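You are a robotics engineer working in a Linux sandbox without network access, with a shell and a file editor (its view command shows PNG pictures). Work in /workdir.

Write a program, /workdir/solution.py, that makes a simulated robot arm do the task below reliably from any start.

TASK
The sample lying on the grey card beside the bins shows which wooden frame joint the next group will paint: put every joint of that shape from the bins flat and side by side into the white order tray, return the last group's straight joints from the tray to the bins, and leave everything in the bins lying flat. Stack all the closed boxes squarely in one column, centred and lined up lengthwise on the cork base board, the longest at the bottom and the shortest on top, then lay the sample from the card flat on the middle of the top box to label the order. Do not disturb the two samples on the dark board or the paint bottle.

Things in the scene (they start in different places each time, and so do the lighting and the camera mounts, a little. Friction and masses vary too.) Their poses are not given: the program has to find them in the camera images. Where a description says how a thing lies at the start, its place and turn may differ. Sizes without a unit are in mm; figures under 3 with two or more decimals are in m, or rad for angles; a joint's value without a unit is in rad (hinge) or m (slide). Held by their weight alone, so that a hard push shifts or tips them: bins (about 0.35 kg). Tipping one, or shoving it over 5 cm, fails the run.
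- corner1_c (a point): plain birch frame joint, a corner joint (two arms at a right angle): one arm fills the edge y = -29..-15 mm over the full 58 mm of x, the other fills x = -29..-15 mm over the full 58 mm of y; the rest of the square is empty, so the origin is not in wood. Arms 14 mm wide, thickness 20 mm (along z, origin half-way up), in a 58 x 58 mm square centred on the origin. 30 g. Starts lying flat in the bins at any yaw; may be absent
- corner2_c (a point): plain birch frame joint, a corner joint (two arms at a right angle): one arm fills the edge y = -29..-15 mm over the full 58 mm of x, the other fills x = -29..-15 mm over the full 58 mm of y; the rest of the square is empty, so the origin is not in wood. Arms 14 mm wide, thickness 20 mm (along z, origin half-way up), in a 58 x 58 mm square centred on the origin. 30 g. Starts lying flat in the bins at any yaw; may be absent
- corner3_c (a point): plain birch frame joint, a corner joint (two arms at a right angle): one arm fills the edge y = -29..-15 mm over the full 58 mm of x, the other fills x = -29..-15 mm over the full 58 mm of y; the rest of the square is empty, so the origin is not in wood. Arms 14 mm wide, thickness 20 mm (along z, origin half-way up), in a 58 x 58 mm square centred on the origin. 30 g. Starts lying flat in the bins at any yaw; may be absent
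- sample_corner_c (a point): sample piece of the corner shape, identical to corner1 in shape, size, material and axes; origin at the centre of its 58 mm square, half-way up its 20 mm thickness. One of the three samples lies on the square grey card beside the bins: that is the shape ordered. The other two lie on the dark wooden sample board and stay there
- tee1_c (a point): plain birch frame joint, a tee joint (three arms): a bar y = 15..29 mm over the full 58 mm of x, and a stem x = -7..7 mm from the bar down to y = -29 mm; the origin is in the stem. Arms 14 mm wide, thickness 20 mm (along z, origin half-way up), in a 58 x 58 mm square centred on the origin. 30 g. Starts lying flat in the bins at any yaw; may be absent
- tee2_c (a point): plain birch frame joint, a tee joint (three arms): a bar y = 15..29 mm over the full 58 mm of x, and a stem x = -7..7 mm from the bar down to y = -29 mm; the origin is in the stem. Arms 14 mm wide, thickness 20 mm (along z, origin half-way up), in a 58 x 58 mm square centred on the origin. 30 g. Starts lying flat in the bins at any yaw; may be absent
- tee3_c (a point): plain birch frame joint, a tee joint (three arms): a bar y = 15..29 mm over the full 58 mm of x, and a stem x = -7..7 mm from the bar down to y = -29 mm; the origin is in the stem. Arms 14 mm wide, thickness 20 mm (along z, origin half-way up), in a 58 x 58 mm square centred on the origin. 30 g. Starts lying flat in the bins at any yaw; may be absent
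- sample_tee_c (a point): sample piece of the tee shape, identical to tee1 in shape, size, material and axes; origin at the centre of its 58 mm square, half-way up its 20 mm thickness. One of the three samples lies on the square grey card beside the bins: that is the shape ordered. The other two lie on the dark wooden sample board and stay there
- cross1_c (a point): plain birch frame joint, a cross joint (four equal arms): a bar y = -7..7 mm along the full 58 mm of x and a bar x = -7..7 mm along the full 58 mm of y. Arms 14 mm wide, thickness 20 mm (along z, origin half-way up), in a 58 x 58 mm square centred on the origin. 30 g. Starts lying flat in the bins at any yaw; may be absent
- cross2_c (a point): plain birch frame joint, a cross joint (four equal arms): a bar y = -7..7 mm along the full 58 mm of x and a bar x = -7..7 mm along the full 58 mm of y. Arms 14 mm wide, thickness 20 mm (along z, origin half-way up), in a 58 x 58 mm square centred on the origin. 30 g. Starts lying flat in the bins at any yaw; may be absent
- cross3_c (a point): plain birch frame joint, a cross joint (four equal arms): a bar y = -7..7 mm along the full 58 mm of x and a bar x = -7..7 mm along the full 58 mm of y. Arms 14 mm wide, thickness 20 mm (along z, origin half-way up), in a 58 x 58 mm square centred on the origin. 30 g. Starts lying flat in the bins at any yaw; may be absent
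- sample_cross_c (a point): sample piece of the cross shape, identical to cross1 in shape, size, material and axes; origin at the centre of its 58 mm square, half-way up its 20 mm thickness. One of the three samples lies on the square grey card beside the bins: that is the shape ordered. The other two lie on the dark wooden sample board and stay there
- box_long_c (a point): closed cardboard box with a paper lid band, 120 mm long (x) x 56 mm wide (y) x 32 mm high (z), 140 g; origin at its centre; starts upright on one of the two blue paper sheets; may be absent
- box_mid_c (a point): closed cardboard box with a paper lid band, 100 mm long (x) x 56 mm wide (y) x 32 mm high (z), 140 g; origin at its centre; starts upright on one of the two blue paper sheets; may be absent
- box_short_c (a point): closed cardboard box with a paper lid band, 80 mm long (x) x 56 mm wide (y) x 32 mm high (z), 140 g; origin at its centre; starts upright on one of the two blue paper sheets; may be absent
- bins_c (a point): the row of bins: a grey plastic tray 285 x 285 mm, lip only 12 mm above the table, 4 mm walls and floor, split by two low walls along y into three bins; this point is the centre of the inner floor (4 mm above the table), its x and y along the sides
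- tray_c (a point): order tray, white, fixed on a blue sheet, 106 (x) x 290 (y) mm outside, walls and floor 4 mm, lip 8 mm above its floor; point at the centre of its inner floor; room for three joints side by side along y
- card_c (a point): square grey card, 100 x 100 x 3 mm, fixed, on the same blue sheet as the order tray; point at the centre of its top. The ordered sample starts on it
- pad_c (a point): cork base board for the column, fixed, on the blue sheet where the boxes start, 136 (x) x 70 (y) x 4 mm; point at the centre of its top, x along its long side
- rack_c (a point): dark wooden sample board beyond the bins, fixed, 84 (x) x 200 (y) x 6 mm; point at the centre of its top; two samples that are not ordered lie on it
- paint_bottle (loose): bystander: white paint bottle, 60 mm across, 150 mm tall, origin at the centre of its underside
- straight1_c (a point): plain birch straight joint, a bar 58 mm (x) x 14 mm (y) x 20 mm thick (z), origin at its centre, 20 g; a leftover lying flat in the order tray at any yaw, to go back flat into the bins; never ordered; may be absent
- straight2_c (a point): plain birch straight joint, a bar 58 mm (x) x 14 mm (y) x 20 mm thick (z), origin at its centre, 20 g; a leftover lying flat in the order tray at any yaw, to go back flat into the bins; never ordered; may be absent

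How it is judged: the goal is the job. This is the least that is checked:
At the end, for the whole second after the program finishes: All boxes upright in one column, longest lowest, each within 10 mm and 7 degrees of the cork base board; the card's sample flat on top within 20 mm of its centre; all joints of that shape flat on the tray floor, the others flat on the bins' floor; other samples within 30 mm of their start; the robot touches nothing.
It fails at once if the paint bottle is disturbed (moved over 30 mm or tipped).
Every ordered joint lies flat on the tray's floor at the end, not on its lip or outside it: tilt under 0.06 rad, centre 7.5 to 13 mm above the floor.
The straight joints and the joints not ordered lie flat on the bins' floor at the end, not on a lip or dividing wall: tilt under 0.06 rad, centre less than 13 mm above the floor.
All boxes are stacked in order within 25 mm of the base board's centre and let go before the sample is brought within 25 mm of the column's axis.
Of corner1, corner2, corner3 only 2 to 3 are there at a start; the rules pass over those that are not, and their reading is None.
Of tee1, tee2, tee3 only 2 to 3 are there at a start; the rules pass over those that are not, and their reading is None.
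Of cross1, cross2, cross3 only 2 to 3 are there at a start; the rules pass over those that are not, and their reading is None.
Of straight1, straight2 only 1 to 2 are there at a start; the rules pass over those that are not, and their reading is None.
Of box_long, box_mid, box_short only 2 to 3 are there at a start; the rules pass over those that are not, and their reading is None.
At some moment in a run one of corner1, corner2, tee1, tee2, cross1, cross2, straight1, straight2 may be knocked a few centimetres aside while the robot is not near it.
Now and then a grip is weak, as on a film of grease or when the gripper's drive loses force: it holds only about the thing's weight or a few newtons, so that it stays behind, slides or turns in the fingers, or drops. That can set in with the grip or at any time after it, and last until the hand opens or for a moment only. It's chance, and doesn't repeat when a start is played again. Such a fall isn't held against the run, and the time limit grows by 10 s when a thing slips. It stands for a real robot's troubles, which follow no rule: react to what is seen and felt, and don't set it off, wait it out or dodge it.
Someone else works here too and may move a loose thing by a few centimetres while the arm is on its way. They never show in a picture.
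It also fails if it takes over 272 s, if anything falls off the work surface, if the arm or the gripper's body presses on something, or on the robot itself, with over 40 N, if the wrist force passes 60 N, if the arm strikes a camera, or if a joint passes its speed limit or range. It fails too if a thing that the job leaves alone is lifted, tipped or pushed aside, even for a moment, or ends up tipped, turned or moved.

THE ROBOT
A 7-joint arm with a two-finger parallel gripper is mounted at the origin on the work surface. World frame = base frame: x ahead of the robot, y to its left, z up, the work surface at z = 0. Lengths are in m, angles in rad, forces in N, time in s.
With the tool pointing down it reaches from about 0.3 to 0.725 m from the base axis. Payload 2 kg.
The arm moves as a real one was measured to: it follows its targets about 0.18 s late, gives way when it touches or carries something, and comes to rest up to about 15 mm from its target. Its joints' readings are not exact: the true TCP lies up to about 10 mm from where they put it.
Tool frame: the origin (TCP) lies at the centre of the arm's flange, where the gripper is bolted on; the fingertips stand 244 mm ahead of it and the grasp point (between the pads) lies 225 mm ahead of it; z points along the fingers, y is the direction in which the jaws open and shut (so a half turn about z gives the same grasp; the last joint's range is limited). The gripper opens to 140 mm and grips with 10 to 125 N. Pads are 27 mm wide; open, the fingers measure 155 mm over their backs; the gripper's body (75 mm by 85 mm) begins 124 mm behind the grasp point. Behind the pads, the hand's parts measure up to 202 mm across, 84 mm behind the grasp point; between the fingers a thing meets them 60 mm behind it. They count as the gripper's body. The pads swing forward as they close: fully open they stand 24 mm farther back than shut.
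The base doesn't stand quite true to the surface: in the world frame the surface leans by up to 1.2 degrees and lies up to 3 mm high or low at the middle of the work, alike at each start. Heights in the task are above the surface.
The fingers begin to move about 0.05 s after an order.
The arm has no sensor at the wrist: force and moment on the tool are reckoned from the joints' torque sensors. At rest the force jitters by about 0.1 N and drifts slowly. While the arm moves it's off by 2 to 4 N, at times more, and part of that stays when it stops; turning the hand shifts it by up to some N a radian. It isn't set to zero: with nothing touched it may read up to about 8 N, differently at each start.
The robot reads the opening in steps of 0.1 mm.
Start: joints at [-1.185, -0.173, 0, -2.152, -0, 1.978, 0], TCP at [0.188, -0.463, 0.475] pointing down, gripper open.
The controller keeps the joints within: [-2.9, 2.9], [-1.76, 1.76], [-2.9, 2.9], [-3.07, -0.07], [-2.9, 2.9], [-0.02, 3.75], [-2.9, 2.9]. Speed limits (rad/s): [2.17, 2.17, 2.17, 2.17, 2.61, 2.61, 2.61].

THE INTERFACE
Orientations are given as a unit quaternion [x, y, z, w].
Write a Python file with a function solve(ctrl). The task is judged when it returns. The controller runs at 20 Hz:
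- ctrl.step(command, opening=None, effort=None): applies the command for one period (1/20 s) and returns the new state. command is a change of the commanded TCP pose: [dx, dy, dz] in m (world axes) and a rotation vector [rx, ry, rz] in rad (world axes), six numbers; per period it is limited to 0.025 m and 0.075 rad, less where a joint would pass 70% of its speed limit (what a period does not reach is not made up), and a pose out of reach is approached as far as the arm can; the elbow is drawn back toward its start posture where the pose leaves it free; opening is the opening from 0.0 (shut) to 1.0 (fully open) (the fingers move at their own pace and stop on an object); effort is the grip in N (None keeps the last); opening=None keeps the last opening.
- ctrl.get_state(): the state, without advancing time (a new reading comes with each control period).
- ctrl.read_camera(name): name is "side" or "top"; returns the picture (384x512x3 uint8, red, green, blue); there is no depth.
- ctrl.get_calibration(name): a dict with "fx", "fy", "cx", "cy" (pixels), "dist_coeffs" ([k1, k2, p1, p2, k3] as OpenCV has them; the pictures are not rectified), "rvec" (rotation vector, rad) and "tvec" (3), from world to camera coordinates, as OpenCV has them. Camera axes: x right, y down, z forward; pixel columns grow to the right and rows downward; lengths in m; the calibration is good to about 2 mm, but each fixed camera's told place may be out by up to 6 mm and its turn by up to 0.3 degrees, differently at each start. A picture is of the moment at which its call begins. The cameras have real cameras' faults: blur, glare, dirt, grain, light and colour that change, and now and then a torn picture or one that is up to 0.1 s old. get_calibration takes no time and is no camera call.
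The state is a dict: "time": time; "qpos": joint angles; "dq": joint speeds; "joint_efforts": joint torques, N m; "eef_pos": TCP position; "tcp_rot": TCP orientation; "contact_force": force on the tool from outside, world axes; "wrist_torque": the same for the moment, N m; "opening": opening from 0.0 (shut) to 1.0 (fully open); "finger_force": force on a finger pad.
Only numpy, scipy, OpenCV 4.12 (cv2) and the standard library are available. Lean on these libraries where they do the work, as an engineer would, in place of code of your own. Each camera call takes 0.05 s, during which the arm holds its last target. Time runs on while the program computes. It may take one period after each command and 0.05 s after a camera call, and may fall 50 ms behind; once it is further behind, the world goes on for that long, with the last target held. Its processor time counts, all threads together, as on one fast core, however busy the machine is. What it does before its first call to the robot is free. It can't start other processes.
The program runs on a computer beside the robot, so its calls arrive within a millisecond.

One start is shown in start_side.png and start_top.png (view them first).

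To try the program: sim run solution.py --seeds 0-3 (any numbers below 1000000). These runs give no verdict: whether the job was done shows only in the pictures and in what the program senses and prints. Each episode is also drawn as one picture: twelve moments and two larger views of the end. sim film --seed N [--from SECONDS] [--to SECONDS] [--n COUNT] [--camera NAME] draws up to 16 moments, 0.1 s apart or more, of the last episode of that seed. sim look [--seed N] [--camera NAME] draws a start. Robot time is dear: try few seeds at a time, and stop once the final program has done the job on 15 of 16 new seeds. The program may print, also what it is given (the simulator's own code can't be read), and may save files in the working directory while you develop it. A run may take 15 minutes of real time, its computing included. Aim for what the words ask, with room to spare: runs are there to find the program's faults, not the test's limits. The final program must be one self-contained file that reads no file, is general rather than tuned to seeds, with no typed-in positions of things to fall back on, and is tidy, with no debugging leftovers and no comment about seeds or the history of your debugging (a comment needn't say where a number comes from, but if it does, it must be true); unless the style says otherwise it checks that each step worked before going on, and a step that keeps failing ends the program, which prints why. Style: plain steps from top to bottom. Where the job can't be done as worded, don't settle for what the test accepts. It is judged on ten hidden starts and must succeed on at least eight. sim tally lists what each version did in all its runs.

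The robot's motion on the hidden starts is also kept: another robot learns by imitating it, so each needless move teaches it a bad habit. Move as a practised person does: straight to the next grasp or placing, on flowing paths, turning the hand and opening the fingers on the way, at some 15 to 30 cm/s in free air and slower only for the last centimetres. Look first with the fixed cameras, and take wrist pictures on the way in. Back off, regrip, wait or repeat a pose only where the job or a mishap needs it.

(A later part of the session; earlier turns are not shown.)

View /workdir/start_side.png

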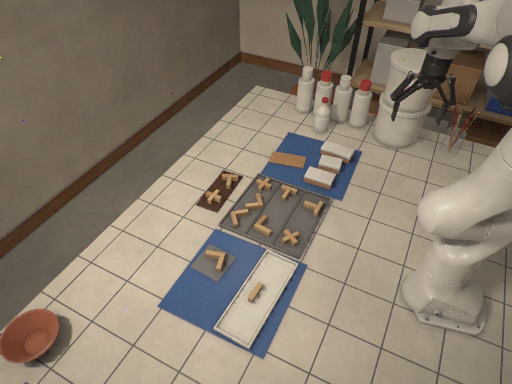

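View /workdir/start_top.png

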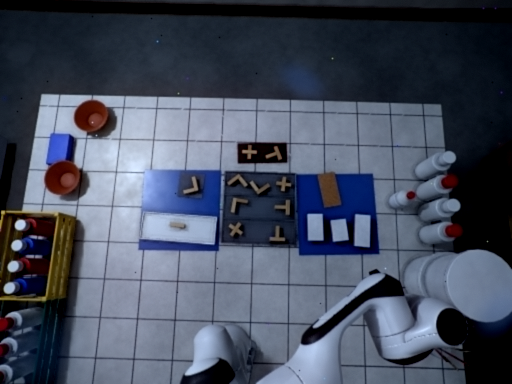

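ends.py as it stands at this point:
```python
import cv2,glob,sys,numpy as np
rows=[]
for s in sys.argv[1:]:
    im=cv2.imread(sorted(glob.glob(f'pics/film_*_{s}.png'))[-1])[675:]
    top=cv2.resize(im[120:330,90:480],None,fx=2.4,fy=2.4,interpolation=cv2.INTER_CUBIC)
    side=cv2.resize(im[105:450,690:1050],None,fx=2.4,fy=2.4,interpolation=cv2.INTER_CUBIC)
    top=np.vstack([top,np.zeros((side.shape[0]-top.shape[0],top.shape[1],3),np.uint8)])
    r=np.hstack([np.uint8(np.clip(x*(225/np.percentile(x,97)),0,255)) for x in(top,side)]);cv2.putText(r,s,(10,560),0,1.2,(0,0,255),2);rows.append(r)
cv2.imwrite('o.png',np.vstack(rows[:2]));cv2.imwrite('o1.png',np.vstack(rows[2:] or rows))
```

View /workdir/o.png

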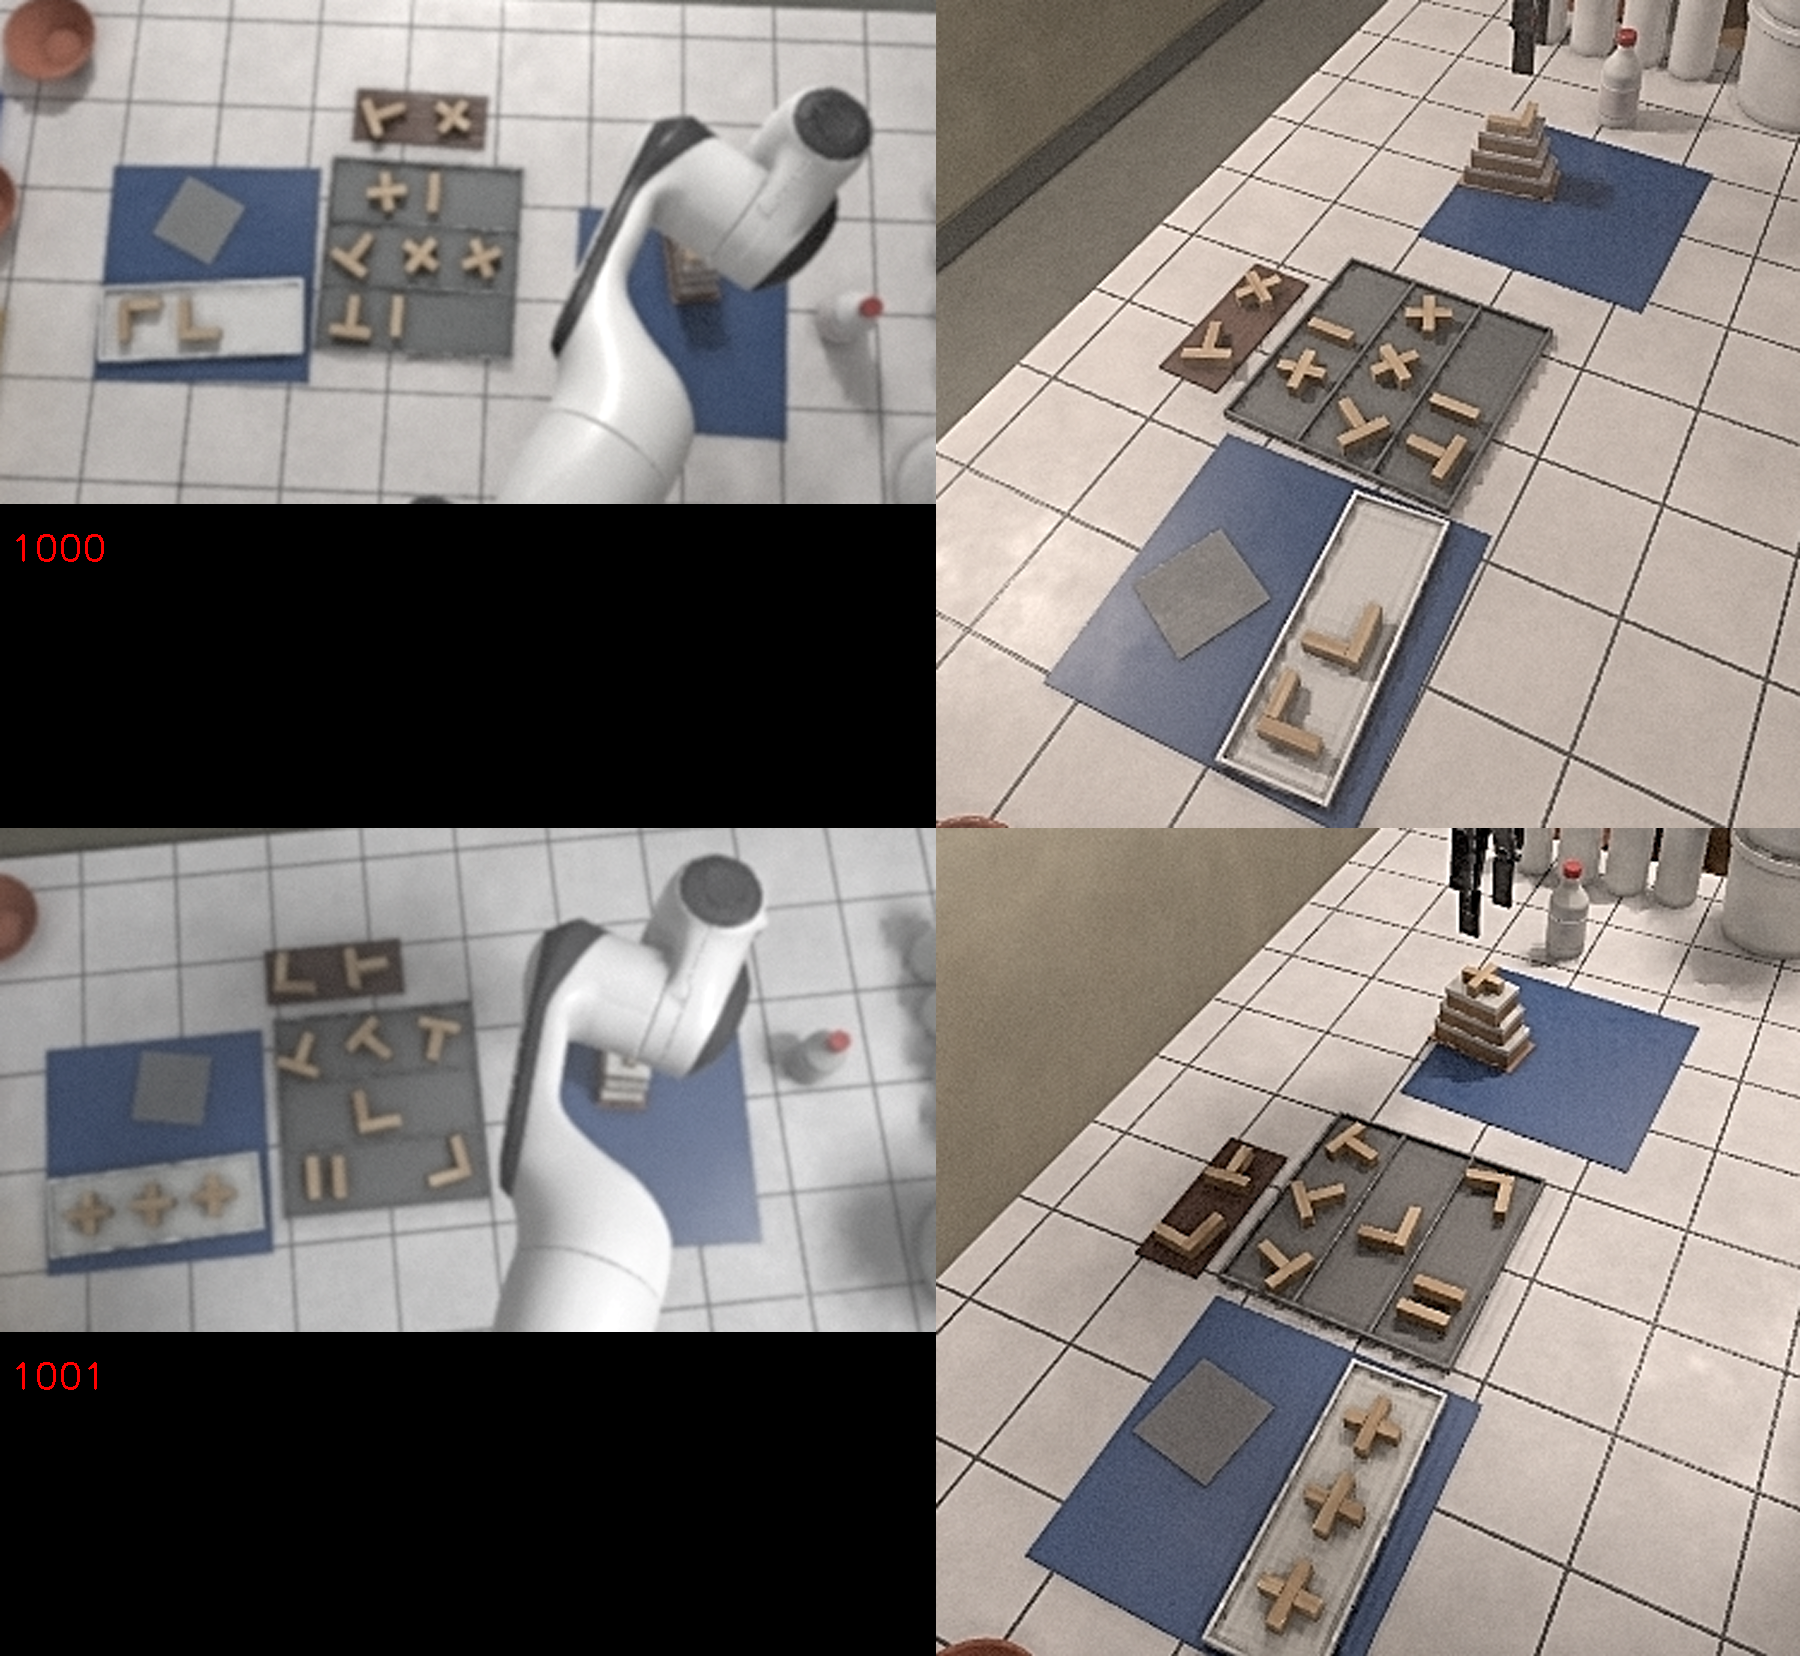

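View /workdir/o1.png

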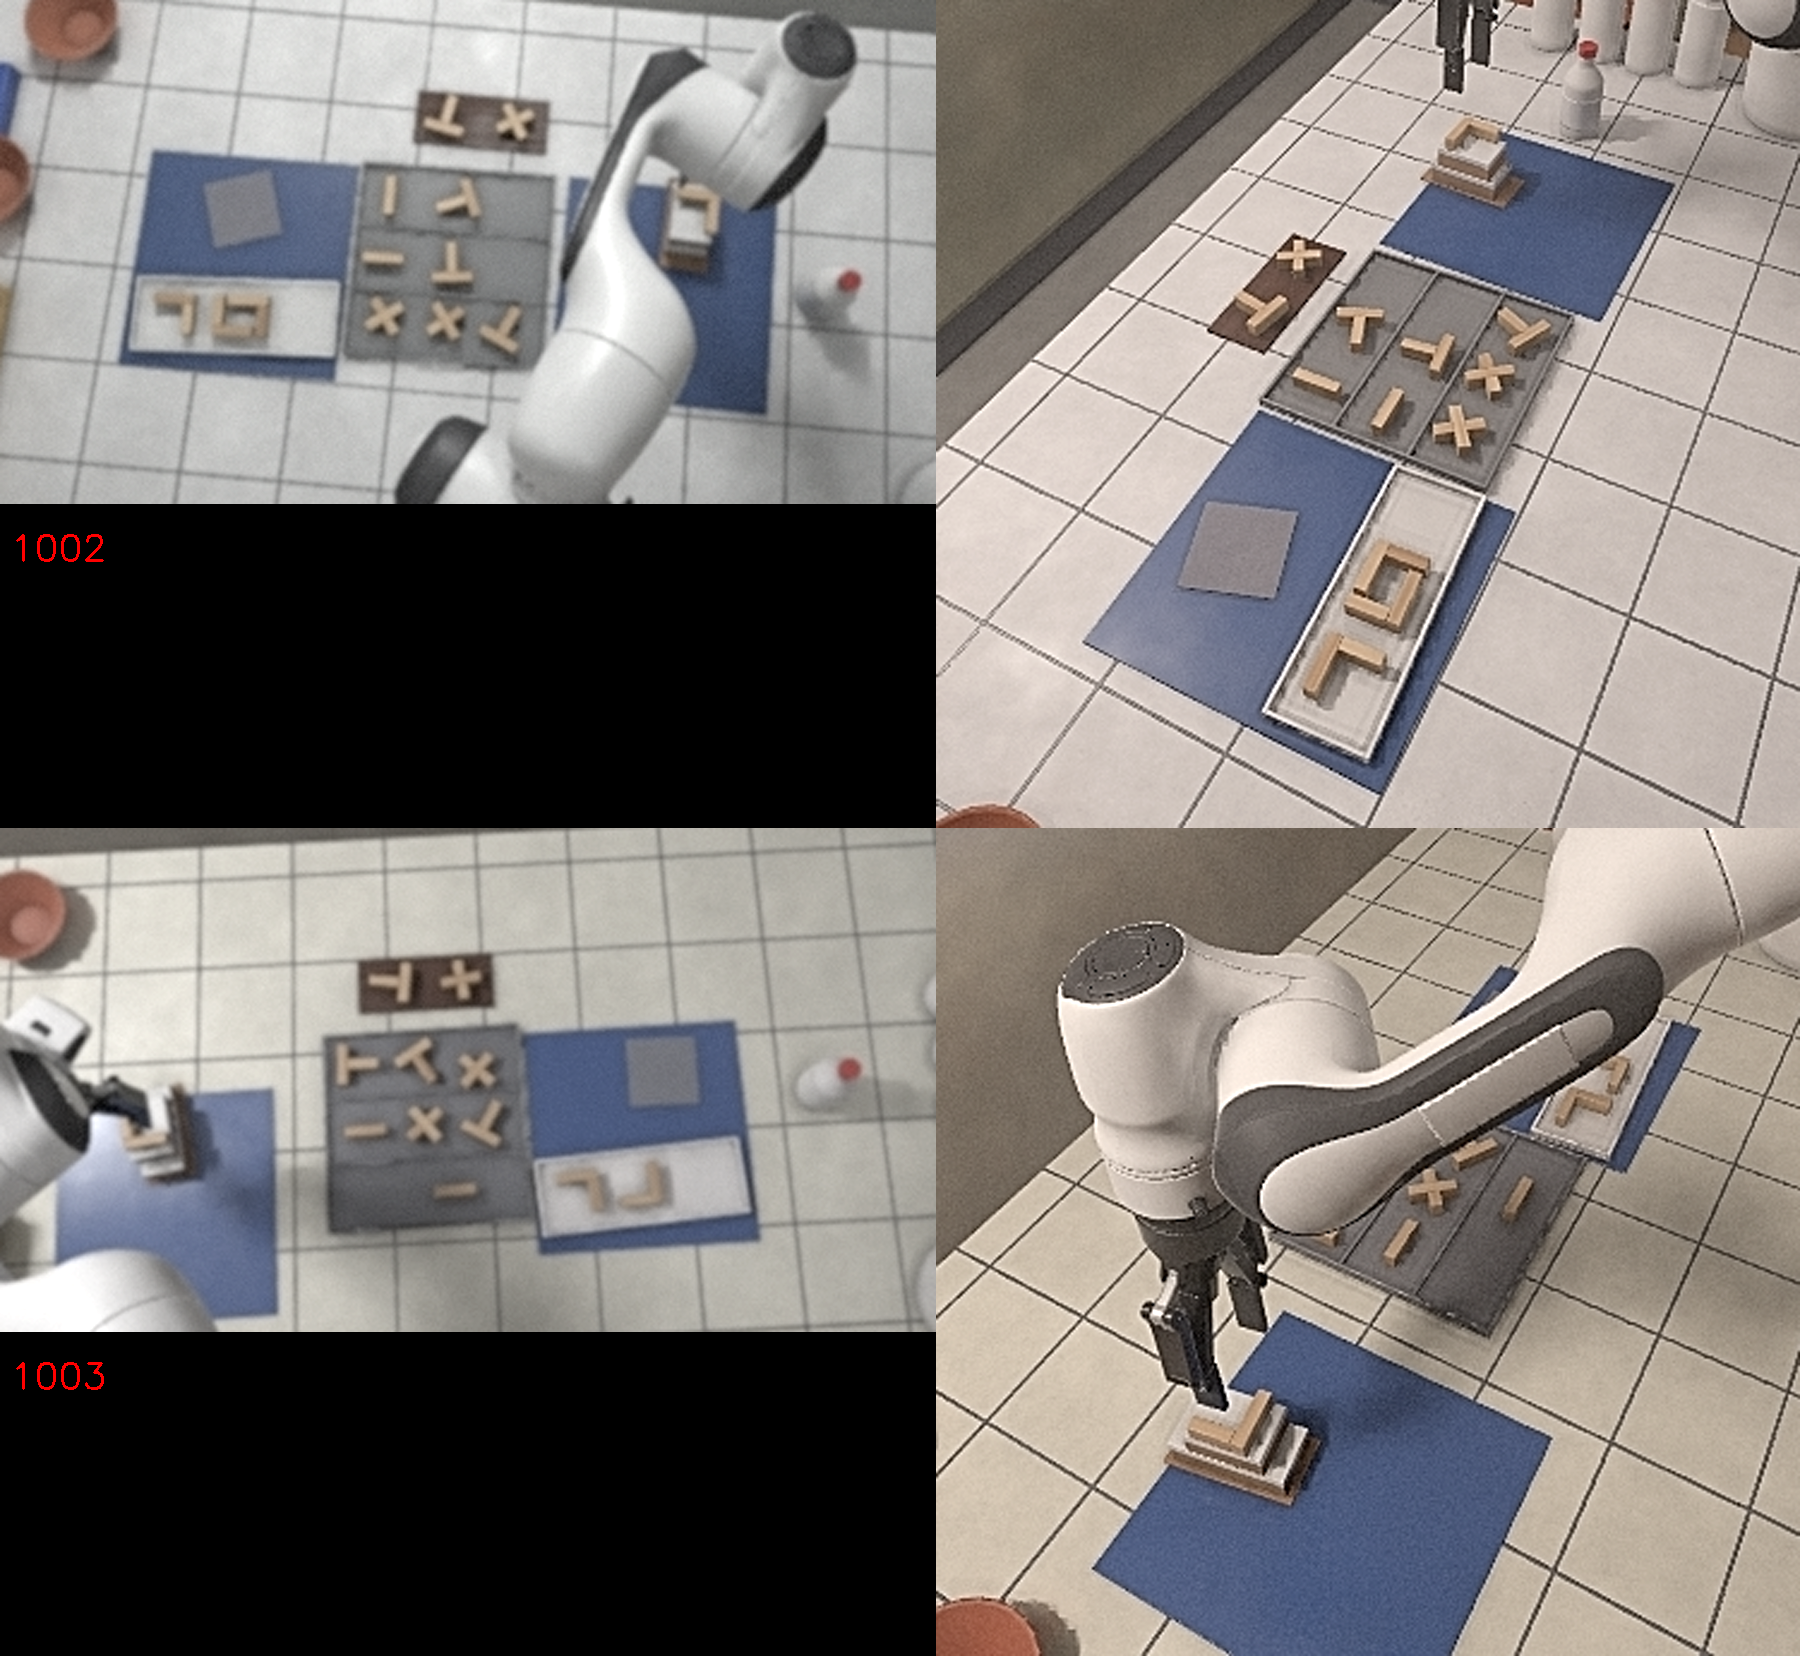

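```bash
cd /workdir && sim film --seed 1002 --from 47.5 --to 50.5 --n 4 --camera top; sim run solution.py --seeds 1004-1007 | sed 's/(forces smoothed.*limit)//'; python3 ends.py 1004 1005 1006 1007; ls -t pics | head -6
```

```text
picture: /workdir/pics/part_3_1002.png
seed 1004: ran (61.73 s, 1.27 s of it while the program computed)
  peaks : {'wrist_N': 6.22, 'joint_speed': 0.56}; upsets: ['straight1 knocked at 12.1 s']
  printed:
    ordered: tee
    done: everything is in its place
seed 1005: ran (57.78 s, 1.33 s of it while the program computed)
  peaks : {'wrist_N': 6.87, 'joint_speed': 0.46}
  printed:
    ordered: corner
    the corner slipped out of the fingers
    done: everything is in its place
seed 1006: ran (49.36 s, 1.16 s of it while the program computed)
  peaks : {'wrist_N': 6.84, 'joint_speed': 0.54}; upsets: ['tee2 knocked at 33.1 s']
  printed:
    ordered: cross
    done: everything is in its place
seed 1007: ran (48.71 s, 1.26 s of it while the program computed)
  peaks : {'wrist_N': 6.32, 'joint_speed': 0.51}; upsets: ['tee1 knocked at 23.3 s']
  printed:
    ordered: cross
    the mid box slipped out of the fingers
    done: everything is in its place
seed 1004 drawn, picture: /workdir/pics/film_236_1004.png
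seed 1005 drawn, picture: /workdir/pics/film_236_1005.png
seed 1006 drawn, picture: /workdir/pics/film_236_1006.png
seed 1007 drawn, picture: /workdir/pics/film_236_1007.png
4 run
film_236_1007.png
film_236_1006.png
film_236_1005.png
film_236_1004.png
part_3_1002.png
film_232_1003.png
```

View /workdir/pics/part_3_1002.png

View /workdir/o.png

View /workdir/o1.png

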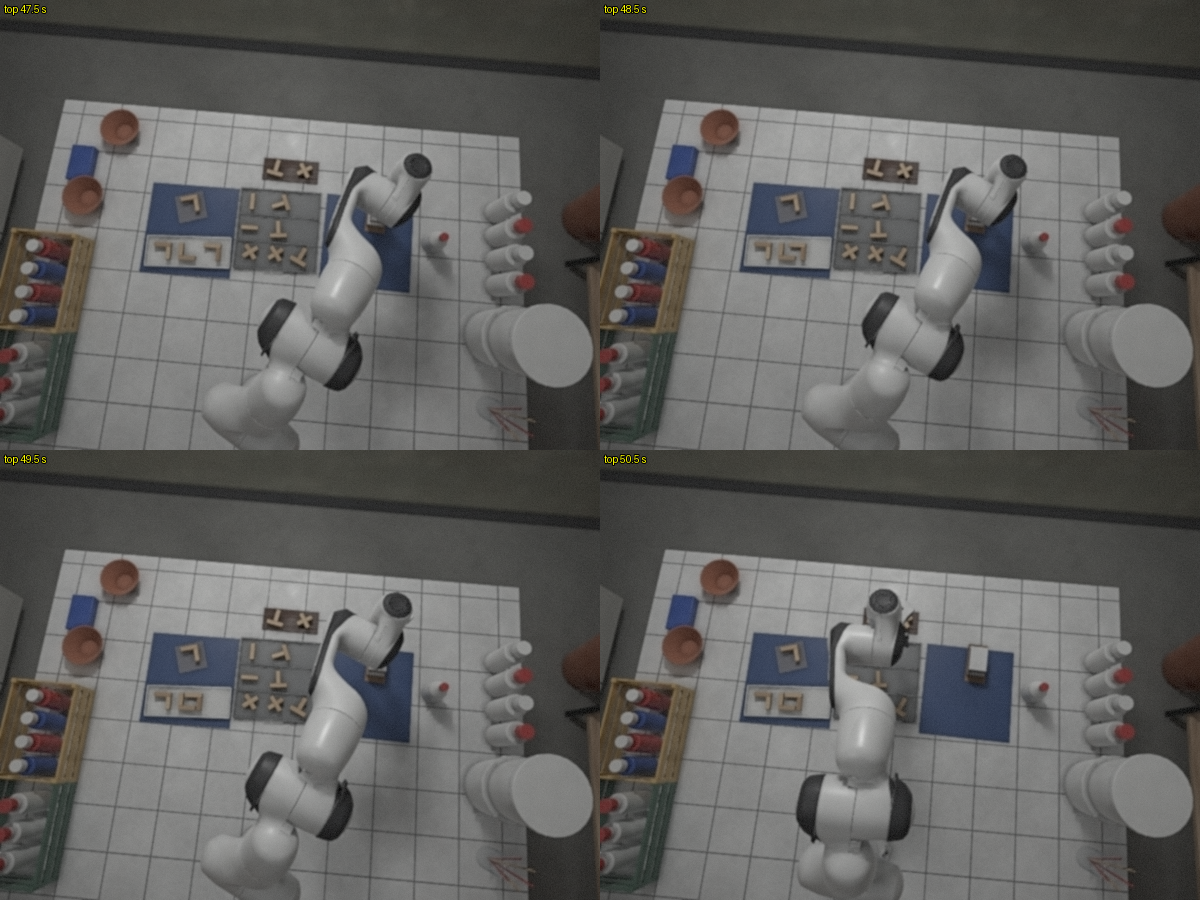

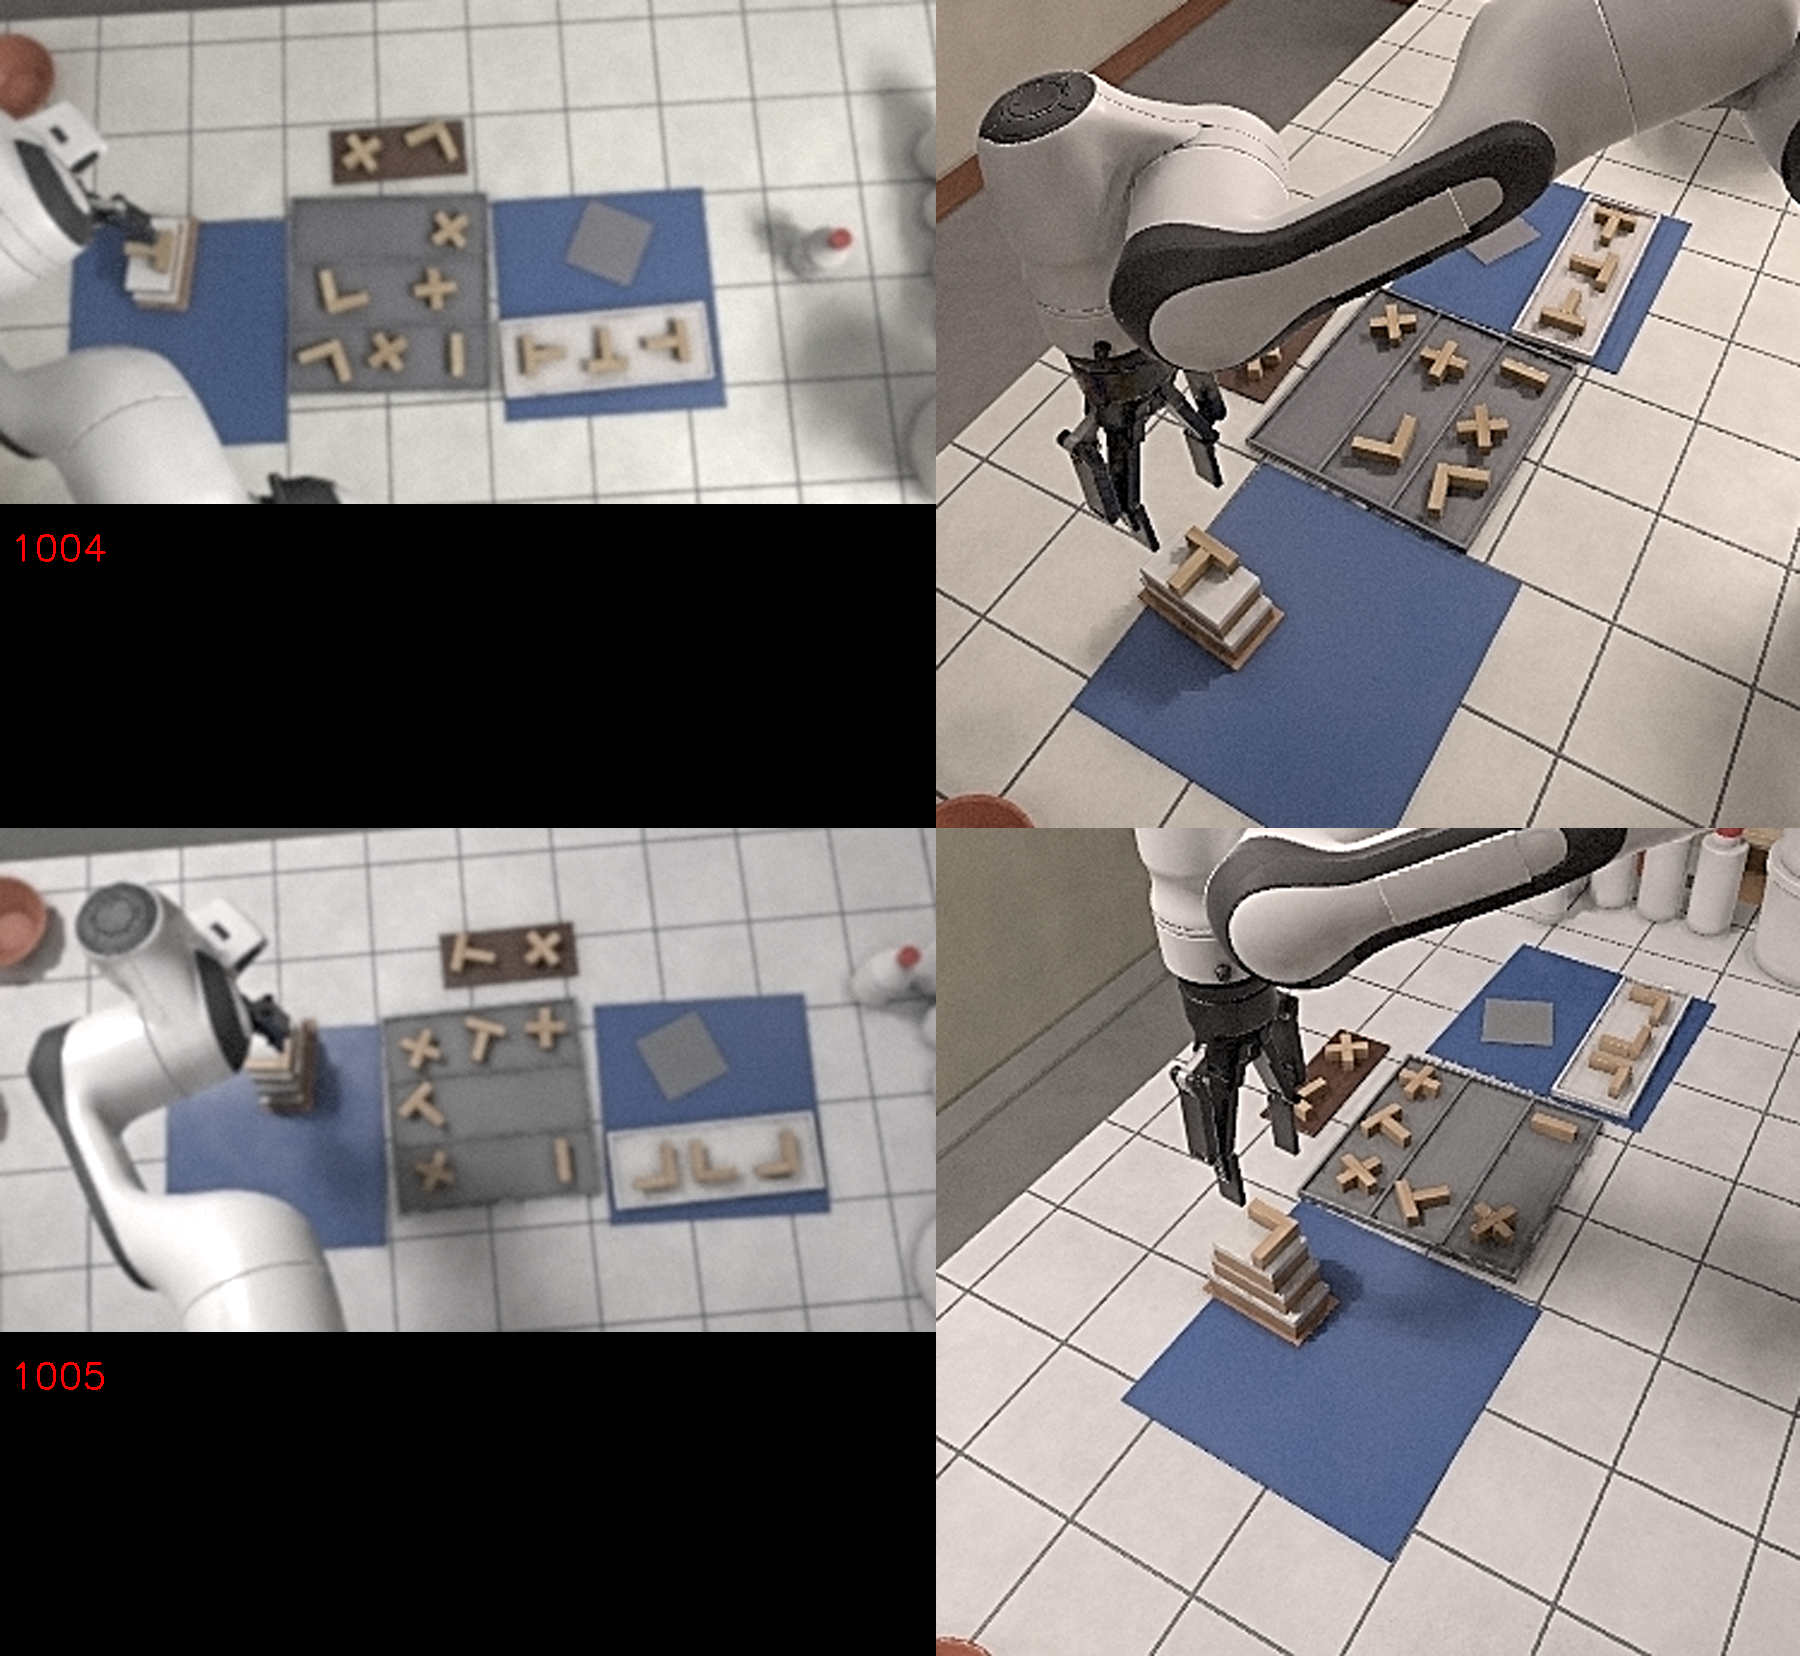

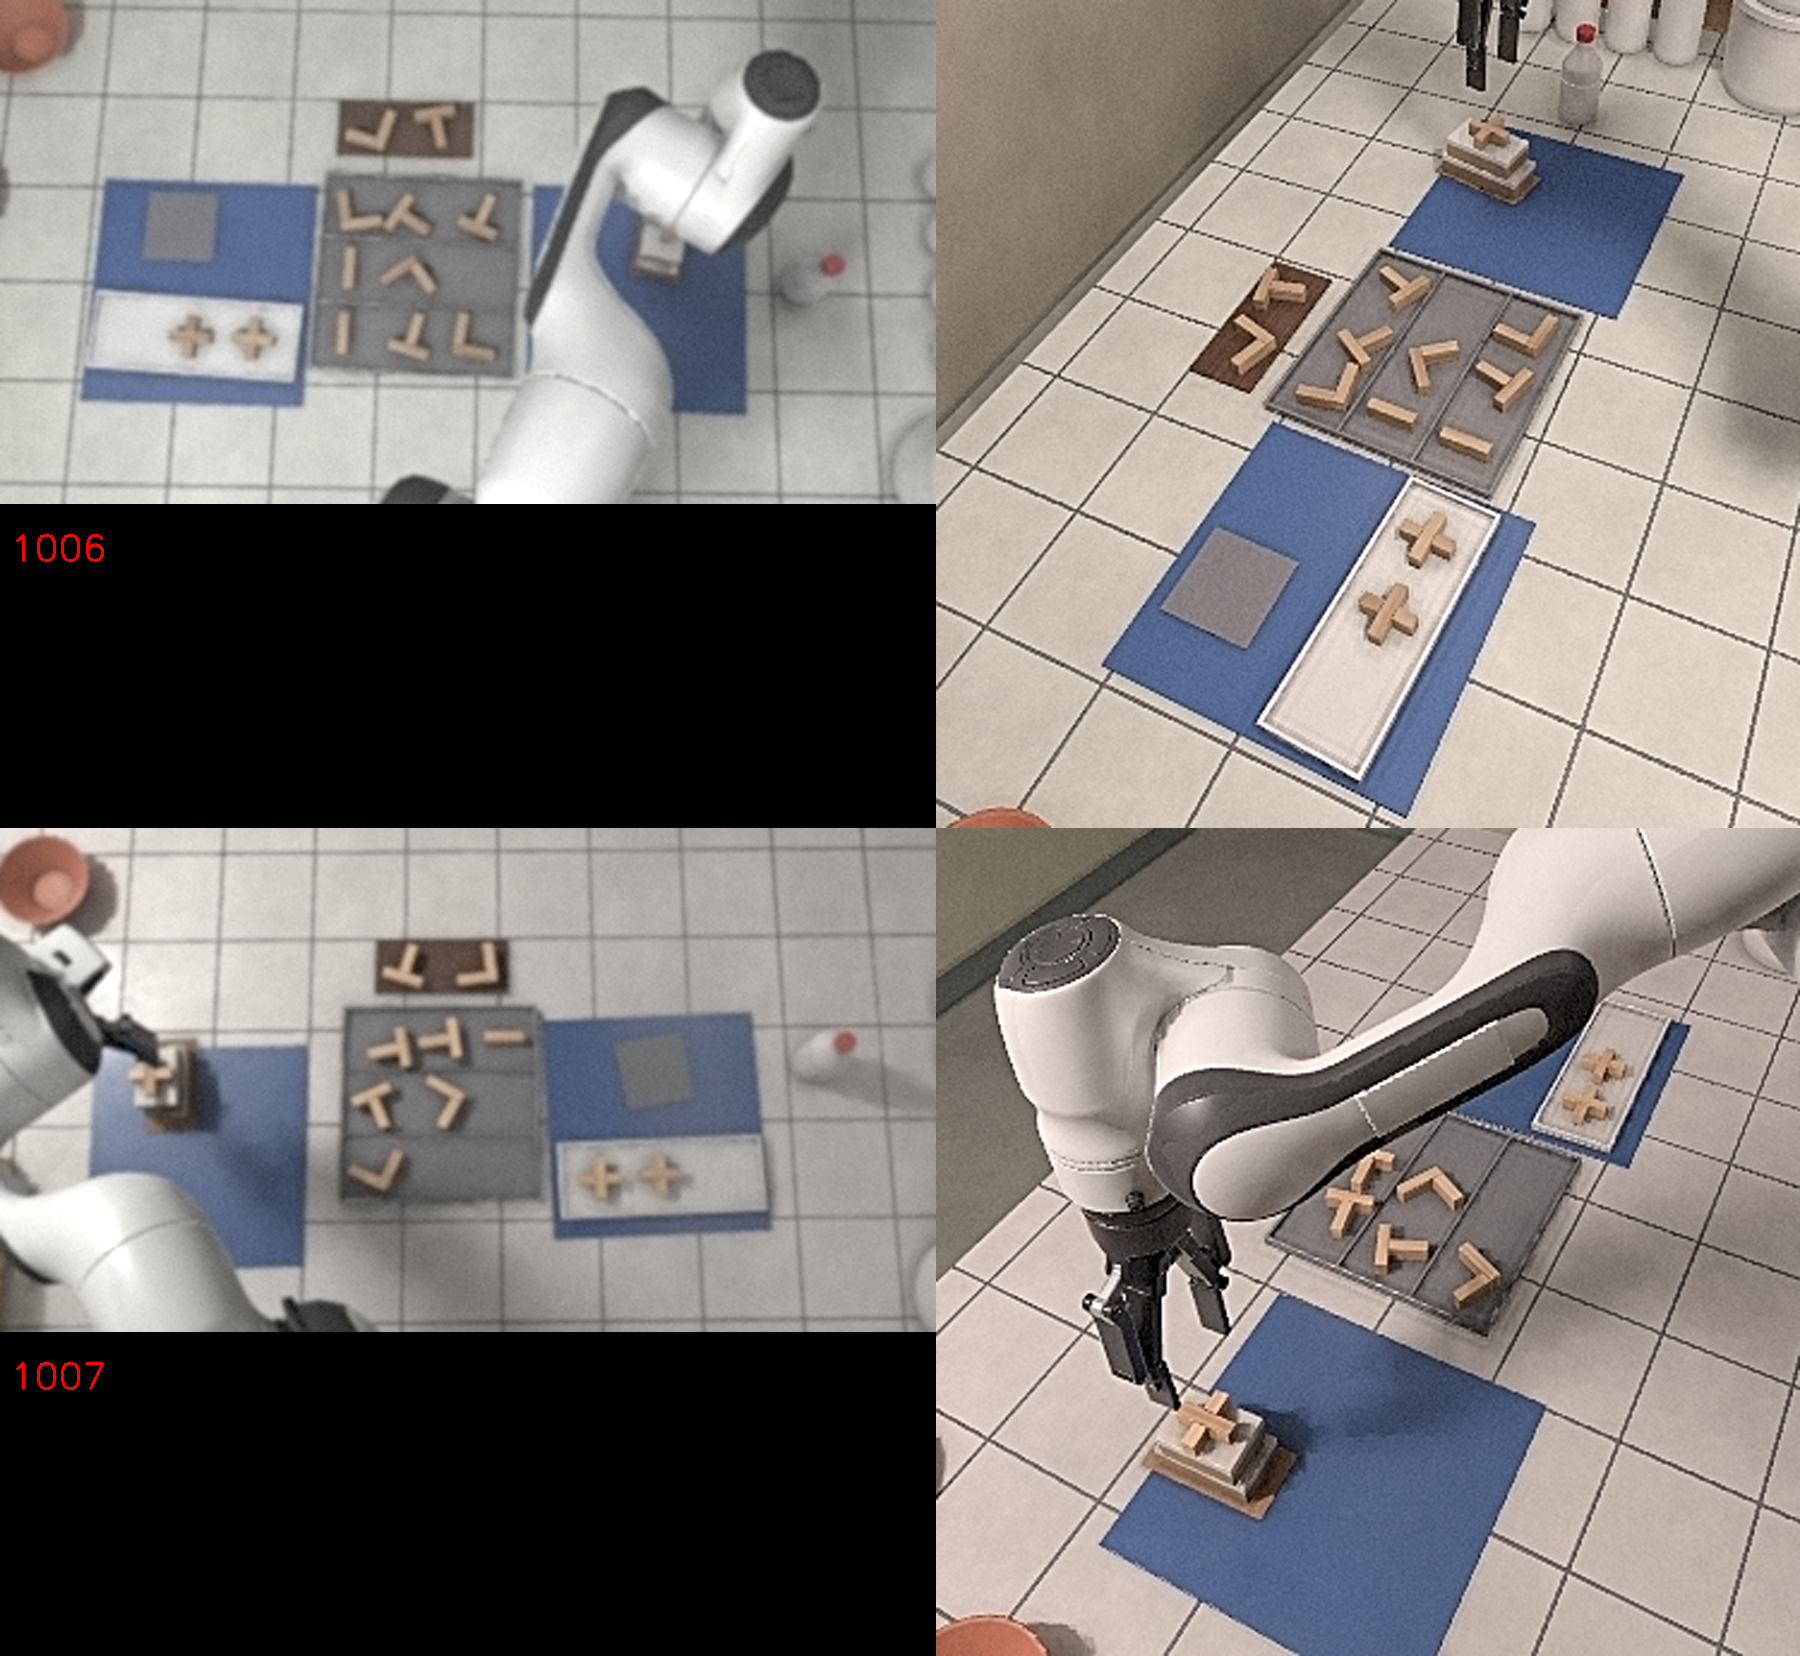

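```bash
cd /workdir && sim film --seed 1004 --from 8 --to 53 --n 16 --camera top; python3 - <<'E'
import cv2,numpy as np
im=cv2.imread('pics/film_236_1007.png')[675:]
a=im[195:265,125:195];b=im[325:405,765:845]
cv2.imwrite('o.png',np.hstack([cv2.resize(x,(640,640),interpolation=cv2.INTER_CUBIC) for x in(a,b)]))
E
```

View /workdir/pics/part_4_1004.png

View /workdir/o.png

```text
picture: /workdir/pics/part_4_1004.png
```

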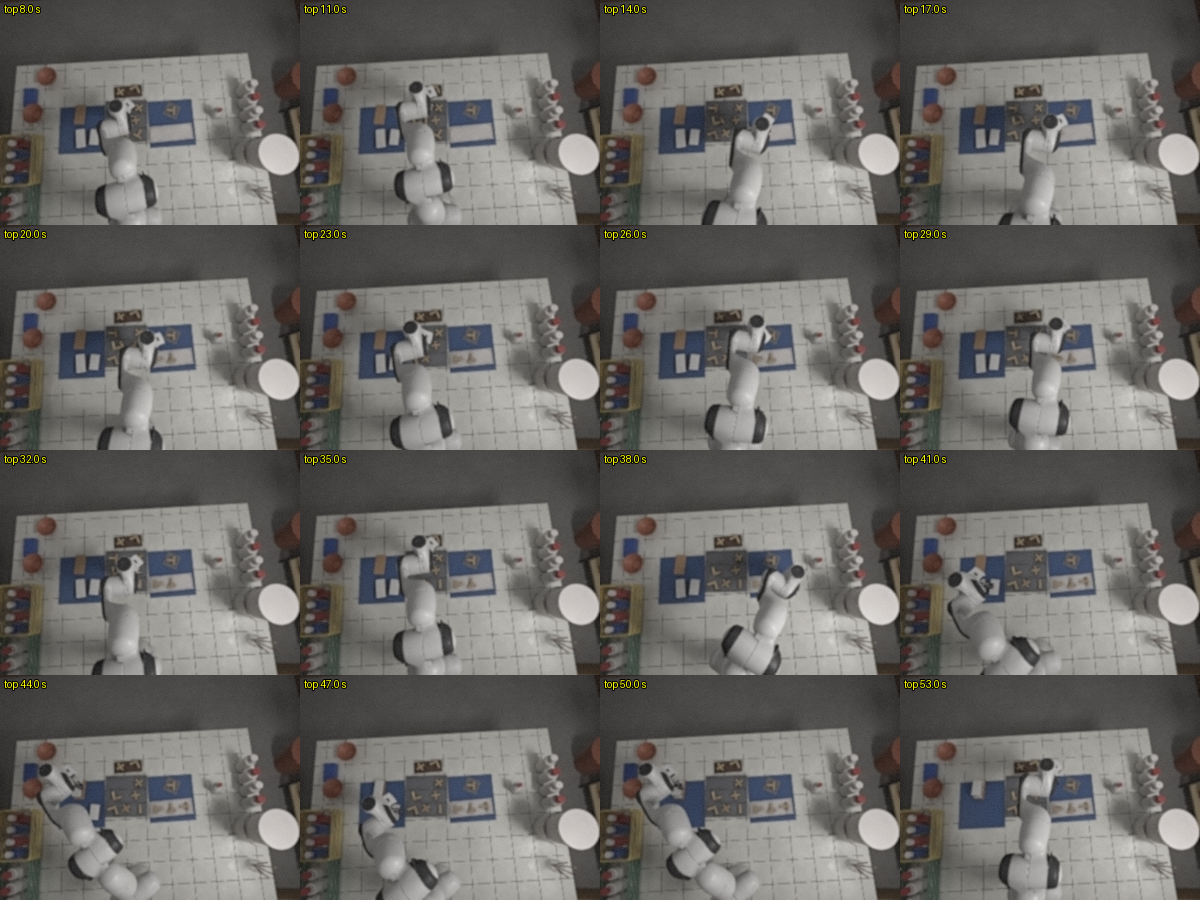

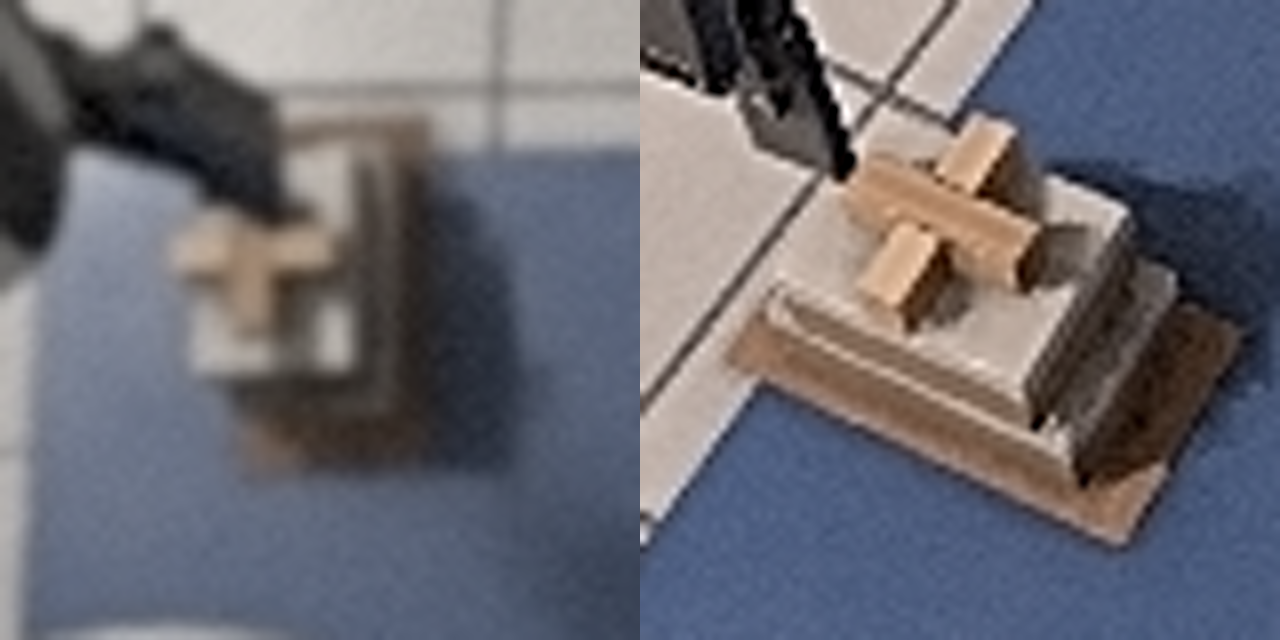

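```bash
cd /workdir && sim film --seed 1004 --from 11.5 --to 34 --n 16 --camera side; sim film --seed 1004 --from 11.9 --to 19 --n 4 --camera top; grep -n -A8 'straight' r/s76.txt | tail -22 | cut -c1-150
```

View /workdir/pics/part_5_1004.png

```text
picture: /workdir/pics/part_5_1004.png
picture: /workdir/pics/part_6_1004.png
6-  8.38   track short box [358.5 412.6  19. ] d [0. 0. 0.] dyaw 0.0 miss 1  ['side'] {'side': 0.94, 'top': 0.98}
7-  8.72   track short box [358.5 412.6  19. ] d [0. 0. 0.] dyaw 0.0 miss 2  ['side'] {'side': 0.94, 'top': 0.98}
8:  9.03   track straight [435.1 -92.7  14. ] d [-0.2 -0.8  0. ] dyaw 0.5 miss 0 first ['side', 'top'] {'side': 0.9, 'top': 0.95}
9-  9.43   got w 12.4 gap 34.0 cost 3.8 err [ 0.6 -0.4 -0.6] yaw -1.42 0.00 off [0.1 0. ] 3 
10- 10.32   track short box [358.5 412.6  19. ] d [0. 0. 0.] dyaw 0.0 miss 1  ['side'] {'side': 0.94, 'top': 0.98}
11- 10.68   track short box [358.5 412.6  19. ] d [0. 0. 0.] dyaw 0.0 miss 2  ['side'] {'side': 0.94, 'top': 0.98}
12- 10.82 PRINT the tee slipped out of the fingers
13- 10.82 recover tee [442.7  93.5  14. ] tilt 0.00 {'side': 0.9, 'top': 0.9}
14- 12.12   find_again True
15- 12.12   recovered tee [438.4  92.3  14. ] tilt 0.00 {'side': 0.93, 'top': 0.9}
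16- 12.12 pick tee [438.4  92.3  14. ] tilt 0.00
--
50: 53.79   track straight [446.8 -51.2  14. ] d [11.8 41.5  0. ] dyaw -0.3 miss 0  ['side'] {'side': 0.96, 'top': 0.95}
51- 54.59   got w 56.4 gap 78.0 cost 0.6 err [-0.4  0.4  0.5] yaw -0.03 0.00 off [ 0.5 -0.6] 11 
52- 58.69   open at [516.4 327.4 104.9] err [-0.4  1.1  0.3] 
53- 60.39   track tee [515.2 329.3 113. ] d [-1.9  2.9  0. ] dyaw 2.6 miss 0 first ['side', 'top'] {'side': 0.97, 'top': 0.9}
54: 60.44 pick straight [446.8 -51.2  14. ] tilt 0.00
55- 63.79   got w 12.4 gap 34.0 cost 3.0 err [ 0.2  0.5 -1.9] yaw -1.58 0.00 off [-0.1 -1.3] 13 
56- 65.49   open at [435.6 -67.3   6.2] err [0.1 0.1 0.1] 
57: 67.64   track straight [433.7 -69.   14. ] d [-1.8 -1.1  0. ] dyaw 1.3 miss 0 first ['side', 'top'] {'side': 0.95, 'top': 0.9}
58- 67.69 PRINT done: everything is in its place
59- 67.69 maxerr [14.3 40.6]
```

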